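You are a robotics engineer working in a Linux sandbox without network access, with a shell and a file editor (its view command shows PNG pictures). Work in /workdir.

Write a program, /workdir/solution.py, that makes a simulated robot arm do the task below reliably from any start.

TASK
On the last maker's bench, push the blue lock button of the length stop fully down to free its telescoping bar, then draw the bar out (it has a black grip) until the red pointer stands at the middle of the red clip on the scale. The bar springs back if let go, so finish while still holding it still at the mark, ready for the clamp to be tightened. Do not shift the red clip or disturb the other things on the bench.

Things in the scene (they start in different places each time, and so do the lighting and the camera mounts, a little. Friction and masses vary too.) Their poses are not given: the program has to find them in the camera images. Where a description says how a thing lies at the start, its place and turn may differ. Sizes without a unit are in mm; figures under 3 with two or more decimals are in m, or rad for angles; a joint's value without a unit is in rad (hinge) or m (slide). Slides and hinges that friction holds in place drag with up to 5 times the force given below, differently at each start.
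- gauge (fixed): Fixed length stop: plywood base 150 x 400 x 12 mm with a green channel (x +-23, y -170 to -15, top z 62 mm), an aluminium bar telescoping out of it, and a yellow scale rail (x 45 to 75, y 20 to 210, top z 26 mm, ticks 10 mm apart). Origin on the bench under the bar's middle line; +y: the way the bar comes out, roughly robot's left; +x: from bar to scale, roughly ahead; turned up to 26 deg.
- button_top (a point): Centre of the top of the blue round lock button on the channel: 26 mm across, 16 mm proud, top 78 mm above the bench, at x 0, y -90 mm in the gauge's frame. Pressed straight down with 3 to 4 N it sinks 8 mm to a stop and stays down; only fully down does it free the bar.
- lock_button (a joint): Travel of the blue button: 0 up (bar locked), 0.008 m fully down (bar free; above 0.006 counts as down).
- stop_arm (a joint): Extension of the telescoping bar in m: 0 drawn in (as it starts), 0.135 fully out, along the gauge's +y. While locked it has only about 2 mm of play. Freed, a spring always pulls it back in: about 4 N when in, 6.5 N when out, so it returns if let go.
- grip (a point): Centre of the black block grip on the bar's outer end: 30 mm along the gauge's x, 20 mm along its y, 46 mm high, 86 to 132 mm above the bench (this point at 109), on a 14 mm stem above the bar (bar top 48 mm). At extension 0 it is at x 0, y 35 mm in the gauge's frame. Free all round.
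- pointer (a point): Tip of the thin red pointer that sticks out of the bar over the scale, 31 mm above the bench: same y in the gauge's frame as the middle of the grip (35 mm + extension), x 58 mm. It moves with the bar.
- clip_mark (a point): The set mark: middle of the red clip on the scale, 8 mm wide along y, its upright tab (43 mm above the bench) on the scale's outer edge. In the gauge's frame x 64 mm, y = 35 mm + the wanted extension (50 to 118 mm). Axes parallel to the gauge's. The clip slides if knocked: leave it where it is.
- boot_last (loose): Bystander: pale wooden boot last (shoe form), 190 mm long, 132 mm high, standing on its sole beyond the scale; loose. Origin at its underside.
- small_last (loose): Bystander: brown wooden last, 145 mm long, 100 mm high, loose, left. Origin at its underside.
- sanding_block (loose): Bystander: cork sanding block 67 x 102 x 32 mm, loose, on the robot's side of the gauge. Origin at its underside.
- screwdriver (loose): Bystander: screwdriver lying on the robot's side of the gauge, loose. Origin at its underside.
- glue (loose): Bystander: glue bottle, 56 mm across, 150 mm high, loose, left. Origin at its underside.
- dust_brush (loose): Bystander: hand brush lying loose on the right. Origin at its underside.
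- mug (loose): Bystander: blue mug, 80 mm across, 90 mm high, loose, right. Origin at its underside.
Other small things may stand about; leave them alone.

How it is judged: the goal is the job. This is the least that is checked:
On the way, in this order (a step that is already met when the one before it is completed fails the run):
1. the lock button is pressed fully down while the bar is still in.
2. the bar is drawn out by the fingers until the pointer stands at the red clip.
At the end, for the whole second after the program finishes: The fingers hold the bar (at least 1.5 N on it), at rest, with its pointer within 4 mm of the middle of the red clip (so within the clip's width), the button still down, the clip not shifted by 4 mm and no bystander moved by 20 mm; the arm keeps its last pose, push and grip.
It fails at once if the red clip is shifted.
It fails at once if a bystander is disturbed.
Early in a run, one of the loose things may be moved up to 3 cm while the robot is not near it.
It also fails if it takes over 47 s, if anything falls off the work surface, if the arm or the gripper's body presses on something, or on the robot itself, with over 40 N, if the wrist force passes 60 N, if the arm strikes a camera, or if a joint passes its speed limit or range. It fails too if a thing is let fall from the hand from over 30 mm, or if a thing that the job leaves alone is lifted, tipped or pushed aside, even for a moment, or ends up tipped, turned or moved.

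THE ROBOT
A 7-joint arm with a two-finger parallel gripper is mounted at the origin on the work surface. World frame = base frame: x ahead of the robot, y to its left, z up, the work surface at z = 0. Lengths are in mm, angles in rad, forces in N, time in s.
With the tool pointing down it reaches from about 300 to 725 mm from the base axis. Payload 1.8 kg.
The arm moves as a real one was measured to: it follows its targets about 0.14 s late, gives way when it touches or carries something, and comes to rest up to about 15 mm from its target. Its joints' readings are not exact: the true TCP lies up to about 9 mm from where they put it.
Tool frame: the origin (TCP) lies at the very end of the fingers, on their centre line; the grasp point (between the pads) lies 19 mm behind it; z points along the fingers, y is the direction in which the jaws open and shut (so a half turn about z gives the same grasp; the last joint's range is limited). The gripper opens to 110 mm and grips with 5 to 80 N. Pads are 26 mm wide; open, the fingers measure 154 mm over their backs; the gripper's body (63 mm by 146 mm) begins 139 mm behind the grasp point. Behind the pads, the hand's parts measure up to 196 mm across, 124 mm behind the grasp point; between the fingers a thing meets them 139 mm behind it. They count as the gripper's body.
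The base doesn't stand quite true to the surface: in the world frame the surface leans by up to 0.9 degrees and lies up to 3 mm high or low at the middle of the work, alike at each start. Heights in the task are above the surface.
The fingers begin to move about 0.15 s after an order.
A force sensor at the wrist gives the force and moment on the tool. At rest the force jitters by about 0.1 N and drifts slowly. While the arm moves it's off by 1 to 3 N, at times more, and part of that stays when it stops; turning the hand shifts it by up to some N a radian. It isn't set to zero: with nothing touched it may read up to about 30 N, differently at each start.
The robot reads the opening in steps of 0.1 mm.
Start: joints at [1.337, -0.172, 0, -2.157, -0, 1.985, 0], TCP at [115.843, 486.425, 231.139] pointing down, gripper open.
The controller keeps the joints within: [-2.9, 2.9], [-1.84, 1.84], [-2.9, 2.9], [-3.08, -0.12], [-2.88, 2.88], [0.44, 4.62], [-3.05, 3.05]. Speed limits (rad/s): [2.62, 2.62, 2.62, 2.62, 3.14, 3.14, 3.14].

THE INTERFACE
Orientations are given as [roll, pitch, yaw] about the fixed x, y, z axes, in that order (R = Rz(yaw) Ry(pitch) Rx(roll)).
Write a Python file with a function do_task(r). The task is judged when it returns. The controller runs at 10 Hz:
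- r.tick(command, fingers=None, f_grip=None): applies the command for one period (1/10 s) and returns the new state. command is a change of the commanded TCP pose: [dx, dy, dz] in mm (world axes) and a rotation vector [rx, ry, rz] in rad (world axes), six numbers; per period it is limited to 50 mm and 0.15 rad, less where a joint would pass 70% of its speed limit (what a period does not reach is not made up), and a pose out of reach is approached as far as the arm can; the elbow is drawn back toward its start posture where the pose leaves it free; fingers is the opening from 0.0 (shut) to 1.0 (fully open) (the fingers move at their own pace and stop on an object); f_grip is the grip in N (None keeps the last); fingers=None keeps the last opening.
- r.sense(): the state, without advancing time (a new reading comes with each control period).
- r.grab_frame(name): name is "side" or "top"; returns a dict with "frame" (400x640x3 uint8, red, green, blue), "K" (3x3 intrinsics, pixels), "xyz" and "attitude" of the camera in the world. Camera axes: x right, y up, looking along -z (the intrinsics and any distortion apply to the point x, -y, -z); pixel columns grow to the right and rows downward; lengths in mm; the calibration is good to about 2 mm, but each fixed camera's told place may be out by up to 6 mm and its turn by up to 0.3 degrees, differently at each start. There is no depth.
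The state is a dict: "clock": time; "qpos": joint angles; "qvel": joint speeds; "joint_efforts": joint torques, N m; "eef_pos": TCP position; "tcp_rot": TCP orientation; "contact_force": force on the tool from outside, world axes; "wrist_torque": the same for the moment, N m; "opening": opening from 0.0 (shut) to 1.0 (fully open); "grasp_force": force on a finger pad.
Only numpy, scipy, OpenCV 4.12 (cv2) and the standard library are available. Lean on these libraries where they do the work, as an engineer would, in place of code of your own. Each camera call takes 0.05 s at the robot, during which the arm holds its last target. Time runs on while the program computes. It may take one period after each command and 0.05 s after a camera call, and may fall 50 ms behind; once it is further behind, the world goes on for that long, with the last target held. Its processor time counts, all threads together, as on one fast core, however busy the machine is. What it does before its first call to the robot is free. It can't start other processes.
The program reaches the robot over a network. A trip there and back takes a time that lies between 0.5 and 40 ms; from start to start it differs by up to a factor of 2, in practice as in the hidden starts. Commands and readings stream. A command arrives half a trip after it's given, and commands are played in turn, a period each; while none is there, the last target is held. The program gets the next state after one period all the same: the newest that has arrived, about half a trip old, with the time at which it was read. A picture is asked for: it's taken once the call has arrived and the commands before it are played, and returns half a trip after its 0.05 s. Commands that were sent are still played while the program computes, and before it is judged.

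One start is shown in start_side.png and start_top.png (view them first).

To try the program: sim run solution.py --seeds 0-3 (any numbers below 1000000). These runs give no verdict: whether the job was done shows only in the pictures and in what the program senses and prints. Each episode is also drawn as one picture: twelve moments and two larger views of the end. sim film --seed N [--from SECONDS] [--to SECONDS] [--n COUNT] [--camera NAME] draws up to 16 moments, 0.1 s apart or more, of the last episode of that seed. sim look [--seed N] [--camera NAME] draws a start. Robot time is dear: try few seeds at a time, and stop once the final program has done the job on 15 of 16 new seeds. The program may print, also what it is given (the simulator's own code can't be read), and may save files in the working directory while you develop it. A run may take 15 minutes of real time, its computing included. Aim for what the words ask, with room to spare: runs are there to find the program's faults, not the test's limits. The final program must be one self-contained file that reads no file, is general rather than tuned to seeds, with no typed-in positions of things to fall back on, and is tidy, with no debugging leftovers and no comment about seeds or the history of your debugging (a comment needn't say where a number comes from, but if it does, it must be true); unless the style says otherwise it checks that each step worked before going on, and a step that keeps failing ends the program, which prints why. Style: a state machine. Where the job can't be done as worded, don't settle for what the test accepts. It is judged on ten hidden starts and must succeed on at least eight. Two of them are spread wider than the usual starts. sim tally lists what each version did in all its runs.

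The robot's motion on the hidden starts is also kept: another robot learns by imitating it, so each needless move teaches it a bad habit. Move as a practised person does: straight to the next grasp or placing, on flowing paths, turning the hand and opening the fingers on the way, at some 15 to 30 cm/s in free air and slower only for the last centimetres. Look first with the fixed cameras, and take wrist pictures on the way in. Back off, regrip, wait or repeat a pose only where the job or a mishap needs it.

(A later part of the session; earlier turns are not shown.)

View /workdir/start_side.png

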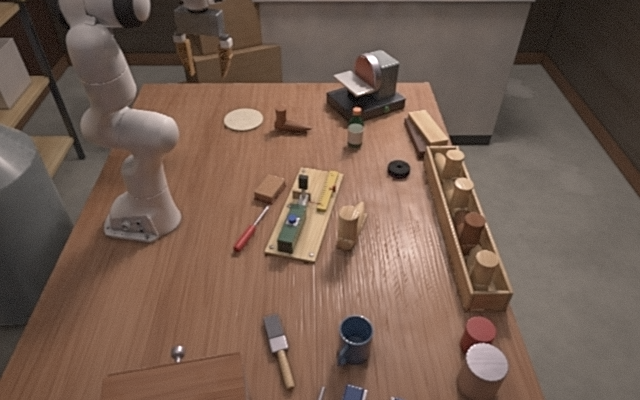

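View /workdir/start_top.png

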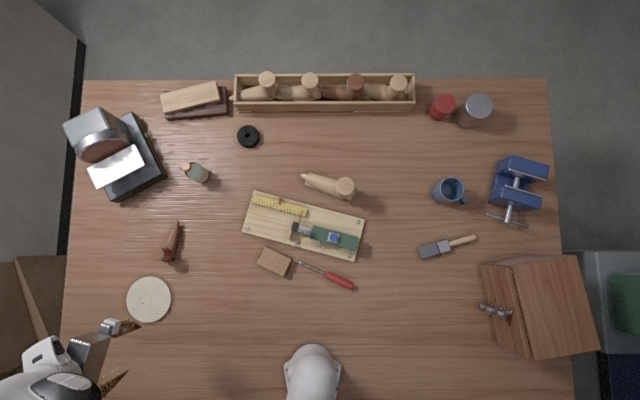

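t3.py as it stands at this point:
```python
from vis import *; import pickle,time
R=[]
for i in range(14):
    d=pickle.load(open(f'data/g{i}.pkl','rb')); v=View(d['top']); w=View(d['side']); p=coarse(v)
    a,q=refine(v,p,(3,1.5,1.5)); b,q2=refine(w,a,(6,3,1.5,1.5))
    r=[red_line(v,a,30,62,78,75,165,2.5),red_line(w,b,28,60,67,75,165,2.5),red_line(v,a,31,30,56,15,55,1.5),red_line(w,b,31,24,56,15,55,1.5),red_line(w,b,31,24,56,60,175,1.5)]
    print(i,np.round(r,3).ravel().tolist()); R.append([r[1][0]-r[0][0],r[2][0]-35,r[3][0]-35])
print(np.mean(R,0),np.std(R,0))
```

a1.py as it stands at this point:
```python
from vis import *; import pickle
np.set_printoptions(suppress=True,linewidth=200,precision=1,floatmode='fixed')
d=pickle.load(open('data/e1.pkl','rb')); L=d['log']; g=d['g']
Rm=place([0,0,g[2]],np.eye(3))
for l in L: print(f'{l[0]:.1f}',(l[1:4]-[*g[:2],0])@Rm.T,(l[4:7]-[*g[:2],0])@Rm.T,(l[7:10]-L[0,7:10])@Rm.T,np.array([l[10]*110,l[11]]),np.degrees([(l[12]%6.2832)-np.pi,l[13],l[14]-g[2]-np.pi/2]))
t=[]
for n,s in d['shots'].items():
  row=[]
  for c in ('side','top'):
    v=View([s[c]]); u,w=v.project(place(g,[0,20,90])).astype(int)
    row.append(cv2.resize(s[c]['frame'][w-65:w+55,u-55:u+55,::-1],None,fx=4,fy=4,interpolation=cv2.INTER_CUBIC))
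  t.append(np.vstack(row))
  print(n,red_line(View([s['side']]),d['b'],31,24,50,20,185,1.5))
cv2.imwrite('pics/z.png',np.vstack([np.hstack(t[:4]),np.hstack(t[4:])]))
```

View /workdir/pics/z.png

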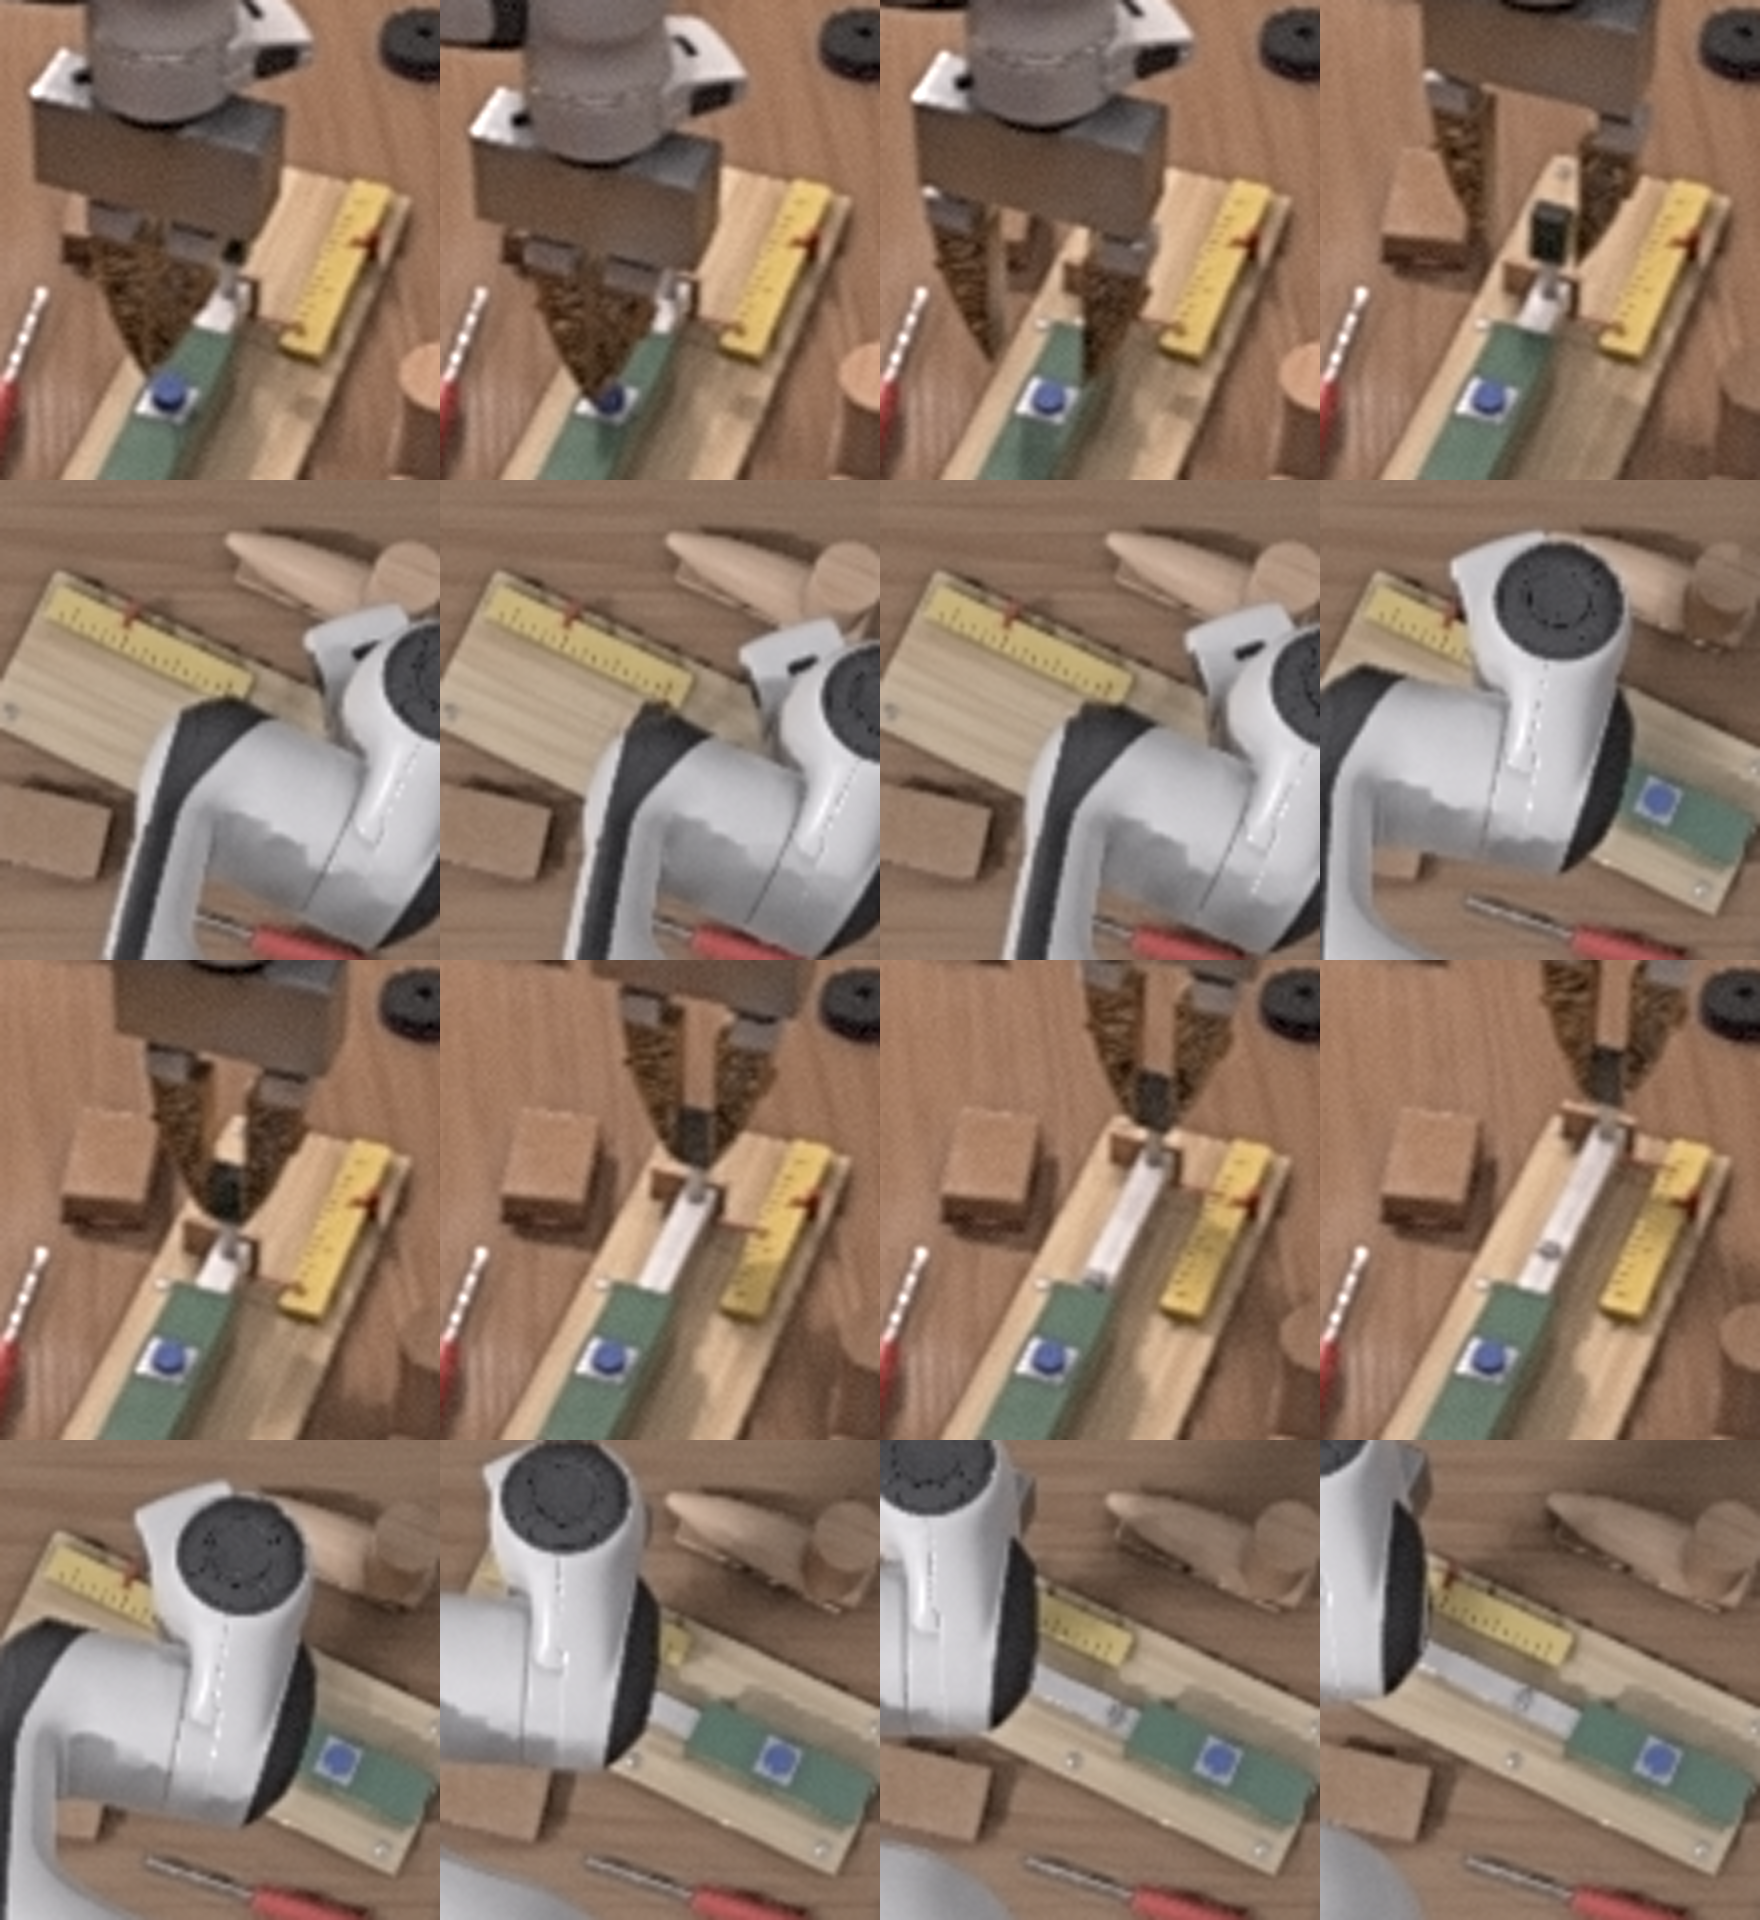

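```bash
cd /workdir; cat > solution.py <<'E'
"""Free the length stop's bar with its lock button and hold it drawn out at the red clip.

The fixed cameras find the gauge and read the clip's place on the scale. The fingertips press
the button, slide on either side of the grip and draw the bar out by the distance read; the
side camera then checks the pointer. Units: mm, rad, N, s.
"""
from collections import deque

import cv2
import numpy as np
from scipy.interpolate import BPoly
from scipy.ndimage import gaussian_filter1d
from scipy.optimize import least_squares
from scipy.spatial.transform import Rotation

# The gauge, in its own frame. Top faces are (x0, x1, y0, y1, z): base, channel, scale, grip.
TOP_FACES = ((-60, 90, -180, 220, 12), (-23, 23, -170, -15, 62),
             (45, 75, 20, 210, 26), (-15, 15, 25, 45, 132))
CHANNEL_Z = 62.0
BUTTON_Y, BUTTON_Z, BUTTON_TRAVEL = -90.0, 78.0, 8.0
GRIP_Y, GRIP_WIDTH = 35.0, 30.0
POINTER_Z = 31.0
CLIP_RANGE = (75.0, 163.0)

# The robot.
PERIOD = 0.1
FULL_OPENING = 110.0
PAD_SETBACK = 19.0
PENDING = np.array([0.9, 0.6, 0.08])   # share of the last three steps still to be carried out
ACCELERATION = 500.0
MIN_RADIUS = 420.0                     # the path's midpoint keeps this far from the base axis

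# The job.
TRAVEL_SPEED, REACH_SPEED, DRAW_SPEED, PRESS_SPEED = 290.0, 200.0, 150.0, 45.0
TRAVEL_Z, HOVER_Z, GRASP_Z = 230.0, 98.0, 95.0
PRESS_GAP, REACH_GAP = 14.0, 72.0      # the press gap sets both fingertips on the button
TOUCH_FORCE, PRESS_LIMIT, PULL_LIMIT, BUMP_FORCE, GRIP_FORCE = 2.3, 26.0, 18.0, 15.0, 40.0
PAD_GIVE = 0.5                         # the hand leads the bar by this much under the spring's pull
MARK_TOLERANCE = 0.6
PRESS_OFFSETS = ((0, 0), (0, 0), (0, 14), (0, -14), (14, 0), (-14, 0))
MAX_TRIES = 3
TIME_LIMIT = 44.0


class Failure(Exception):
    """A step that cannot be made to work; the message says why."""


# ---------------------------------------------------------------- vision

def to_world(pose, points):
    """Points of the gauge's frame in the world, for a gauge pose (x, y, yaw)."""
    c, s = np.cos(pose[2]), np.sin(pose[2])
    turn = np.array([[c, s, 0], [-s, c, 0], [0, 0, 1]])
    return np.asarray(points, float) @ turn + [pose[0], pose[1], 0]


def model_edges():
    """Points along the edges of the gauge's top faces, with the edges' directions."""
    points, directions = [], []
    for x0, x1, y0, y1, z in TOP_FACES:
        corners = np.array([[x0, y0, z], [x1, y0, z], [x1, y1, z], [x0, y1, z]], float)
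        for a, b in zip(corners, np.roll(corners, -1, axis=0)):
            length = np.linalg.norm(b - a)
            along = (b - a) / length
            for s in np.linspace(6, length - 6, max(3, int(length / 6))):
                points.append(a + s * along)
                directions.append(along)
    return np.array(points), np.array(directions)


EDGE_POINTS, EDGE_DIRECTIONS = model_edges()


class View:
    """One picture with its camera's geometry."""

    def __init__(self, shot):
        self.image = np.asarray(shot["frame"], np.float32)
        self.K = np.asarray(shot["K"])
        self.origin = np.asarray(shot["xyz"])
        self.axes = Rotation.from_euler("xyz", shot["attitude"]).as_matrix() * [1, -1, -1]

    def project(self, points):
        rays = (points - self.origin) @ self.axes @ self.K.T
        return rays[..., :2] / rays[..., 2:]

    def on_plane(self, pixels, z):
        """World (x, y) of pixels that show something at height z."""
        rays = np.c_[pixels, np.ones(len(pixels))] @ np.linalg.inv(self.K).T @ self.axes.T
        return (self.origin + rays * (z - self.origin[2]) / rays[:, 2:])[:, :2]

    def sample(self, pixels):
        return cv2.remap(self.image, pixels.astype(np.float32), None, cv2.INTER_CUBIC,
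                         borderMode=cv2.BORDER_REPLICATE).clip(0, 255)

    def patch(self, pose, xs, ys, zs):
        """Colours on a flat grid in the gauge's frame; one of xs, ys, zs is a single value."""
        grid = np.stack(np.meshgrid(xs, ys, zs, indexing="ij"), axis=-1).squeeze()
        return self.sample(self.project(to_world(pose, grid)))


def rough_poses(view):
    """Gauge poses suggested by blue spots on a green strip, the likeliest first."""
    red, green, blue = np.moveaxis(view.image, 2, 0)
    total = red + green + blue + 1
    is_green = (green - red > 0.03 * total) & (green > blue)
    is_blue = blue - np.maximum(red, green) > 0.07 * total
    greens = view.on_plane(np.argwhere(is_green)[:, ::-1], CHANNEL_Z)
    _, _, stats, centres = cv2.connectedComponentsWithStats(is_blue.astype(np.uint8))
    area = stats[:, cv2.CC_STAT_AREA]
    found = []
    for spot in view.on_plane(centres[(area > 10) & (area < 200)], BUTTON_Z - 3):
        strip = greens[np.linalg.norm(greens - spot, axis=1) < 95]
        if len(strip) > 100:
            along = np.linalg.eigh(np.cov(strip.T))[1][:, 1]
            along *= np.sign(along[1])
            pose = np.r_[spot - BUTTON_Y * along, np.arctan2(-along[0], along[1])]
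            found.append((len(strip), pose))
    return [pose for _, pose in sorted(found, key=lambda item: -item[0])]


def fit_pose(view, pose):
    """Fit the gauge's edges to the picture. Returns the pose and the share of edges matched."""
    for reach in (6, 3, 1.5, 1.5):
        pixels = view.project(to_world(pose, EDGE_POINTS))
        along = view.project(to_world(pose, EDGE_POINTS + EDGE_DIRECTIONS)) - pixels
        along /= np.linalg.norm(along, axis=1, keepdims=True)
        normal = along[:, ::-1] * [1, -1]
        offsets = np.arange(-reach - 1, reach + 1.01, 0.1)
        lines = pixels[:, None] + offsets[:, None] * normal[:, None]
        profile = np.mean([view.sample(lines + k * along[:, None]) for k in (-0.7, 0, 0.7)], axis=0)
        slope = np.linalg.norm(gaussian_filter1d(profile, 4, axis=1, order=1), axis=2)[:, 10:-10]
        peak = slope.argmax(axis=1)
        seen = (peak > 0) & (peak < slope.shape[1] - 1) & (slope.max(axis=1) > 0.8)
        if seen.sum() < 20:
            return pose, 0.0
        edge = (pixels + offsets[10 + peak, None] * normal)[seen]

        def misfit(p):
            return ((view.project(to_world(p, EDGE_POINTS[seen])) - edge) * normal[seen]).sum(axis=1)

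        fit = least_squares(misfit, pose, loss="cauchy", f_scale=reach / 4, x_scale=[1, 1, 0.005])
        pose = fit.x
    return pose, np.sum(np.abs(fit.fun) < 0.6) / len(EDGE_POINTS)


def find_gauge(view, guesses):
    """The first guess that fits the picture, refined, or None."""
    for guess in guesses:
        pose, matched = fit_pose(view, guess)
        if matched > 0.45:
            return pose
    return None


def red_line(view, pose, x_range, y_range, z, half_width, min_contrast):
    """Gauge y of a red line that runs along x at height z, or None if none stands out."""
    step, margin = 0.25, 60
    ys = np.arange(y_range[0] - margin * step, y_range[1] + margin * step, step)
    colours = view.patch(pose, np.arange(x_range[0], x_range[1] + 1), ys, z) + 10
    redness = np.log(colours[..., 0] / colours[..., 1]).mean(axis=0)
    sigma = half_width / step
    ridge = (gaussian_filter1d(redness, sigma) - gaussian_filter1d(redness, 3 * sigma))[margin:-margin]
    return ys[margin + ridge.argmax()] if ridge.max() > min_contrast else None


def read_clip(view, pose):
    return red_line(view, pose, (62, 78), CLIP_RANGE, 30.0, 2.5, 0.02)


def read_pointer(view, pose, expected):
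    return red_line(view, pose, (26, 50), (expected - 14, expected + 14), POINTER_Z, 1.5, 0.01)


def button_height(view, pose):
    """Height at which the blue ends over the button's far rim in the side view, or None."""
    zs = np.arange(55, 100, 0.25)
    colours = view.patch(pose, np.arange(-5, 6), BUTTON_Y + 12, zs)
    blueness = ((colours[..., 2] - colours[..., 1]) / (colours.sum(axis=2) + 1)).mean(axis=0)
    if blueness.max() < 0.04:
        return None
    return zs[blueness > blueness.max() / 2].max()


# ---------------------------------------------------------------- motion

def timed_path(controls, speed, end_speed=0.0):
    """Points one period apart on a Bezier curve, starting from rest."""
    points = BPoly(np.asarray(controls)[:, None], [0, 1])(np.linspace(0, 1, 400))
    steps = np.linalg.norm(np.diff(points, axis=0), axis=1)
    middles = np.cumsum(steps) - steps / 2
    speeds = np.minimum(np.sqrt(2 * ACCELERATION * middles),
                        np.sqrt(end_speed ** 2 + 2 * ACCELERATION * (steps.sum() - middles)))
    times = np.r_[0, np.cumsum(steps / np.minimum(speeds, speed))]
    ticks = np.linspace(0, times[-1], int(np.ceil(times[-1] / PERIOD)) + 1)
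    return np.column_stack([np.interp(ticks, times, axis) for axis in points.T])


class Arm:
    """Steers the soft, lagging arm by its readings. Positions and forces are in the gauge's frame."""

    def __init__(self, robot, pose):
        self.robot = robot
        self.origin = np.array([pose[0], pose[1], 0.0])
        self.frame = Rotation.from_euler("z", pose[2])
        self.state = robot.sense()
        self.target = self.position
        self.attitude = Rotation.from_euler("xyz", self.state["tcp_rot"])
        self.recent_steps = deque([np.zeros(3)] * len(PENDING), maxlen=len(PENDING))
        self.recent_forces = deque([self.state["contact_force"]], maxlen=4)
        self.moved = np.zeros(3)
        self.tare()

    def to_gauge(self, point):
        return self.frame.inv().apply(point - self.origin)

    @property
    def position(self):
        return self.to_gauge(self.state["eef_pos"])

    @property
    def pads(self):
        behind = Rotation.from_euler("xyz", self.state["tcp_rot"]).apply([0, 0, -PAD_SETBACK])
        return self.to_gauge(self.state["eef_pos"] + behind)

    @property
    def pending(self):
        """Motion that has been ordered but does not show in the readings yet."""
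        return PENDING @ np.array(self.recent_steps)

    @property
    def force(self):
        return self.frame.inv().apply(self.state["contact_force"] - self.force_zero)

    @property
    def gap(self):
        return self.state["opening"] * FULL_OPENING

    def tare(self):
        self.force_zero = np.mean(self.recent_forces, axis=0)

    def step(self, move=(0, 0, 0), turn=(0, 0, 0), gap=None, unload=(0, 0, 0)):
        """One period. `unload` shifts the target to ease a contact force, with no motion expected."""
        if self.state["clock"] > TIME_LIMIT:
            raise Failure("out of time")
        before, shift = self.position, np.add(move, unload, dtype=float)
        fingers = None if gap is None else gap / FULL_OPENING
        self.state = self.robot.tick(np.r_[self.frame.apply(shift), turn], fingers, GRIP_FORCE)
        self.target = self.target + shift
        self.attitude = Rotation.from_rotvec(turn) * self.attitude
        self.recent_steps.appendleft(np.asarray(move, float))
        self.recent_forces.append(self.state["contact_force"])
        self.moved = self.position - before

    def correction(self, point, gain=0.3):
        """A step that works off the distance between `point` and where the arm is bound."""
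        return np.clip(gain * (point - self.position - self.pending), -4, 4)

    def follow(self, path, gap, attitude=None):
        """Follow a timed path, turning and setting the fingers on the way. False after a bump."""
        turn = np.zeros(3) if attitude is None else (attitude * self.attitude.inv()).as_rotvec()
        progress = np.minimum(np.linspace(0, 1.25, len(path)), 1)
        shares = np.diff((1 - np.cos(np.pi * progress)) / 2)
        for here, ahead, share in zip(path, path[1:], shares):
            self.step(ahead - here + self.correction(here), share * turn, gap)
            if np.linalg.norm(self.force[:2]) > BUMP_FORCE:
                return False
        return True

    def let_up(self):
        """Take back a downward push by bringing the target up to the hand."""
        rise = max(self.position[2] - self.target[2], 0.0)
        ticks = int(np.ceil(rise / 25))
        for _ in range(ticks):
            self.step(unload=(0, 0, rise / ticks))


# ---------------------------------------------------------------- the job

class Job:
    """The state machine: each state does one step, checks it and returns the next state."""

    def __init__(self, robot):
        self.robot = robot
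        self.setbacks = {}
        self.presses = 0
        self.grip_x = 0.0          # the bar's middle line, as the arm finds it
        self.reach_gap = REACH_GAP

    def run(self):
        state = self.look
        while state is not None:
            state = state()

    def setback(self, reason, limit=MAX_TRIES):
        self.setbacks[reason] = self.setbacks.get(reason, 0) + 1
        if self.setbacks[reason] >= limit:
            raise Failure(f"{reason} ({limit} tries)")
        print(f"Trying again: {reason}.")

    def picture(self, camera):
        return View(self.robot.grab_frame(camera))

    def press_point(self, z):
        dx, dy = PRESS_OFFSETS[self.presses]
        return np.array([self.grip_x + dx, BUTTON_Y + dy, z])

    def look(self):
        """Find the gauge and read the wanted extension off the scale."""
        top, side = self.picture("top"), self.picture("side")
        top_pose = find_gauge(top, rough_poses(top))
        if top_pose is None:
            top_pose = find_gauge(top, rough_poses(side))
        clip = None if top_pose is None else read_clip(top, top_pose)
        if clip is None:
            self.setback("the gauge and its red clip were not found")
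            return self.look
        self.wanted = clip - GRIP_Y

        # Each camera has its own placing error: the arm uses their blend, a picture its own fit.
        self.side_pose = find_gauge(side, [top_pose])
        pose, self.button_up, self.pointer_zero = top_pose.copy(), None, None
        if self.side_pose is not None:
            pose += (self.side_pose - top_pose) * [0.45, 0.3, 0.2]
            self.button_up = button_height(side, self.side_pose)
            self.pointer_zero = read_pointer(side, self.side_pose, GRIP_Y)
        self.arm = Arm(self.robot, pose)
        return self.approach

    def approach(self):
        """Swing over and come down above the button, the jaws turned across the bar."""
        arm = self.arm
        start, hover = arm.position, self.press_point(HOVER_Z)
        base = arm.to_gauge(np.zeros(3))
        outward = ((start + hover) / 2 - base)[:2]
        outward *= max(1.0, MIN_RADIUS / np.linalg.norm(outward))
        controls = [start, np.r_[base[:2] + outward, TRAVEL_Z], self.press_point(TRAVEL_Z), hover]
        across = arm.frame * Rotation.from_euler("xyz", [np.pi, 0, np.pi / 2])
        if not arm.follow(timed_path(controls, TRAVEL_SPEED, PRESS_SPEED), PRESS_GAP, across):
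            raise Failure("the hand met something on its way to the button")
        return self.press

    def press(self):
        """Push down until the button has sunk and stopped, or the force limit is reached."""
        arm = self.arm
        arm.tare()
        aim, touch_z, drag = self.press_point(0), None, 0.0
        while True:
            move = arm.correction(aim) if touch_z is None else np.zeros(3)
            move[2] = -PRESS_SPEED * PERIOD
            arm.step(move)
            z, push = arm.position[2], arm.force[2]
            if push < TOUCH_FORCE and arm.moved[2] < -0.25 * PRESS_SPEED * PERIOD and drag < 2 * TOUCH_FORCE:
                touch_z = None
            elif touch_z is None and push >= TOUCH_FORCE:
                touch_z = z
            self.felt_click = touch_z is not None and touch_z - z > BUTTON_TRAVEL - 2.5
            if not self.felt_click:
                drag = max(drag, push)
            stopped = abs(arm.moved[2]) < 0.5
            bottomed = stopped and push > (min(drag + 4, PRESS_LIMIT) if self.felt_click else PRESS_LIMIT)
            missed = z < CHANNEL_Z - 12 or push > PRESS_LIMIT + 8
            if bottomed or missed:
                break
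        self.presses += 1
        arm.let_up()
        if not bottomed:
            return self.press_again
        self.height_error = z - (BUTTON_Z - BUTTON_TRAVEL)
        return self.reach

    def press_again(self):
        """Hop back over the button, aiming a little differently if need be."""
        self.setback("the lock button did not go down", len(PRESS_OFFSETS))
        arm = self.arm
        start, hover = arm.position, self.press_point(HOVER_Z)
        above = [start[0], start[1], HOVER_Z + 15]
        path = timed_path([start, above, self.press_point(HOVER_Z + 25), hover], REACH_SPEED, PRESS_SPEED)
        if not arm.follow(path, PRESS_GAP):
            raise Failure("the hand met something on its way back to the button")
        return self.press

    def reach(self):
        """Rise off the button and slide the opening fingers on either side of the grip."""
        arm = self.arm
        start = arm.position
        self.grasp_point = np.array([self.grip_x, GRIP_Y, GRASP_Z + self.height_error])
        controls = [start, [start[0], start[1], self.grasp_point[2] + 3],
                    self.grasp_point - [0, 70, 0], self.grasp_point]
        if arm.follow(timed_path(controls, REACH_SPEED), self.reach_gap):
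            return self.grasp
        self.setback("a finger met the grip")
        self.reach_gap = FULL_OPENING
        self.back_off()
        return self.reach

    def back_off(self):
        """Open the fingers, letting the spring take the bar, and withdraw toward the button."""
        arm = self.arm
        for _ in range(4):
            arm.step(unload=(arm.position - arm.target) / 2, gap=self.reach_gap)
        clear = [self.grip_x, GRIP_Y - 65, self.grasp_point[2]]
        arm.follow(timed_path([arm.position, clear], REACH_SPEED), self.reach_gap)

    def button_looks_up(self):
        if self.button_up is None:
            return False
        height = button_height(self.picture("side"), self.side_pose)
        return height is not None and self.button_up - height < BUTTON_TRAVEL / 2

    def grasp(self):
        """Close gently on the grip, letting it centre the hand."""
        arm = self.arm
        if not self.felt_click and self.button_looks_up():
            self.back_off()
            return self.press_again
        gap = self.reach_gap
        for tick in range(20):
            gap = max(gap - 12, 0.0)
            arm.step(arm.correction(self.grasp_point) if tick < 2 else np.zeros(3), gap=gap)
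            if arm.state["grasp_force"] > 0.7 * GRIP_FORCE:
                break
        if arm.state["grasp_force"] < GRIP_FORCE / 2 or abs(arm.gap - GRIP_WIDTH) > 6:
            self.setback("the fingers did not close on the grip")
            self.back_off()
            return self.reach
        self.grip_x = arm.position[0]
        self.bar_in = arm.pads[1] + PAD_GIVE
        return self.draw

    def extension(self):
        return self.arm.pads[1] - self.bar_in

    def draw(self):
        """Draw the bar out until it rests at the wanted extension."""
        arm = self.arm
        speed, resting = 0.0, 0
        for _ in range(80):
            error = self.wanted - self.extension()
            resting = resting + 1 if abs(error) < MARK_TOLERANCE and abs(arm.moved[1]) < 0.15 else 0
            if resting >= 3:
                return self.check
            if -arm.force[1] > PULL_LIMIT:
                return self.bar_stuck
            speed = min(speed + ACCELERATION * PERIOD, DRAW_SPEED)
            pull = 0.0
            if abs(error) > MARK_TOLERANCE:
                pull = np.clip(0.5 * (error - arm.pending[1]), -speed * PERIOD, speed * PERIOD)
            sideways = 0.3 * (arm.position - arm.target) * [1, 0, 0]
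            arm.step((0, pull, 0), unload=sideways, gap=0.0)
        raise Failure(f"the bar did not come to rest at the mark ({error:.1f} mm off)")

    def bar_stuck(self):
        if self.extension() > 8:
            raise Failure("the bar jammed on its way out")
        self.back_off()
        return self.press_again

    def check(self):
        """Confirm that the grip is still held and that the camera sees the pointer at the clip."""
        arm = self.arm
        if arm.state["grasp_force"] < GRIP_FORCE / 2 or abs(arm.gap - GRIP_WIDTH) > 6:
            self.setback("the grip slipped out of the fingers")
            self.back_off()
            return self.reach
        pointer = None
        if self.pointer_zero is not None:
            pointer = read_pointer(self.picture("side"), self.side_pose, self.pointer_zero + self.wanted)
        if pointer is None:
            print(f"Holding the bar {self.wanted:.1f} mm out by the arm's readings; pointer not seen.")
            return None
        error = pointer - self.pointer_zero - self.wanted
        if abs(error) > 5:
            self.setback("the pointer is off the clip")
            self.bar_in -= 0.7 * error
            return self.draw
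        print(f"Holding the bar {self.wanted:.1f} mm out; pointer seen {error:+.1f} mm from the clip.")
        return None


def do_task(r):
    try:
        Job(r).run()
    except Failure as reason:
        print(f"Stopped: {reason}.")
E
cat > dev.py <<'E'
# development wrapper: logs everything the solution senses
import pickle, os, time
exec(open('/workdir/solution.py').read())
_PATCH=open('/workdir/patch.py').read(); exec(_PATCH)
class Spy:
    def __init__(s,r): s.r=r; s.log=[]; s.shots=[]; s.name=''
    def sense(s): return s.r.sense()
    def tick(s,c,f=None,g=None):
        st=s.r.tick(c,f,g); s.log.append((s.name,np.array(c),f,st)); return st
    def grab_frame(s,n):
        x=s.r.grab_frame(n); s.shots.append((s.name,n,x)); return x
def do_task(r):
    spy=Spy(r); j=Job(spy); st=j.look
    try:
        while st is not None:
            spy.name=st.__name__; st=st()
    except Failure as e: print('Stopped',e)
    t=r.sense()['clock']; spy.name='after'
    for k in range(10): spy.tick(np.zeros(6))
    spy.grab_frame('side'); spy.grab_frame('top')
    if 'extra' in globals(): spy.name='extra'; extra(j)
    i=0
    while os.path.exists(f'data/r{i}.pkl'): i+=1
    v={k:x for k,x in vars(j).items() if k not in('robot','arm')}
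    v.update(origin=j.arm.origin,yaw=j.arm.frame.as_rotvec()[2],t=t)
    pickle.dump((v,spy.log,spy.shots),open(f'data/r{i}.pkl','wb')); print('log',i,'t',t)
E
: > patch.py
cat > a2.py <<'E'
import sys,pickle; from solution import *
np.set_printoptions(suppress=True,linewidth=200,precision=1,floatmode='fixed')
v,log,shots=pickle.load(open(f'data/r{sys.argv[1]}.pkl','rb')); print(v)
R=Rotation.from_euler('z',-v['yaw']); cmd=R.apply(log[0][3]['eef_pos']-v['origin']); f0=log[0][3]['contact_force']
for i,(n,c,f,s) in enumerate(log):
    cmd=cmd+R.apply(c[:3])
    if len(sys.argv)>2 and n not in sys.argv[2:]: continue
    print(n[:5],f"{s['clock']:.2f}",cmd,R.apply(s['eef_pos']-v['origin']),R.apply(s['contact_force']-f0),np.array([s['opening']*110,s['grasp_force']]),np.degrees(s['qpos'][2]).round(1))
E
python3 - <<'E'
from solution import *; import pickle,time
for i in range(14):
    d=pickle.load(open(f'data/g{i}.pkl','rb')); t=View(d['top'][0]); s=View(d['side'][0]); t0=time.time()
    a,q=fit_pose(t,rough_poses(t)[0]); b,q2=fit_pose(s,a); t0=time.time()-t0
    a2=find_gauge(t,rough_poses(s))
    print(i,round(q,2),round(q2,2),(a2-a).round(1),read_clip(t,a),read_pointer(s,b,35),button_height(s,b),round(t0,2))
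e=pickle.load(open('data/e1.pkl','rb'))
print([(n,button_height(View(x['side']),e['b'])) for n,x in e['shots'].items()])
E
```

```text
0 0.83 0.81 [-0.  0. -0.] 139.25 34.75 76.0 0.05
1 0.85 0.7 [ 0. -0.  0.] 105.25 37.0 75.75 0.05
Traceback (most recent call last):
  File "<stdin>", line 6, in <module>
TypeError: unsupported operand type(s) for -: 'NoneType' and 'float'
```

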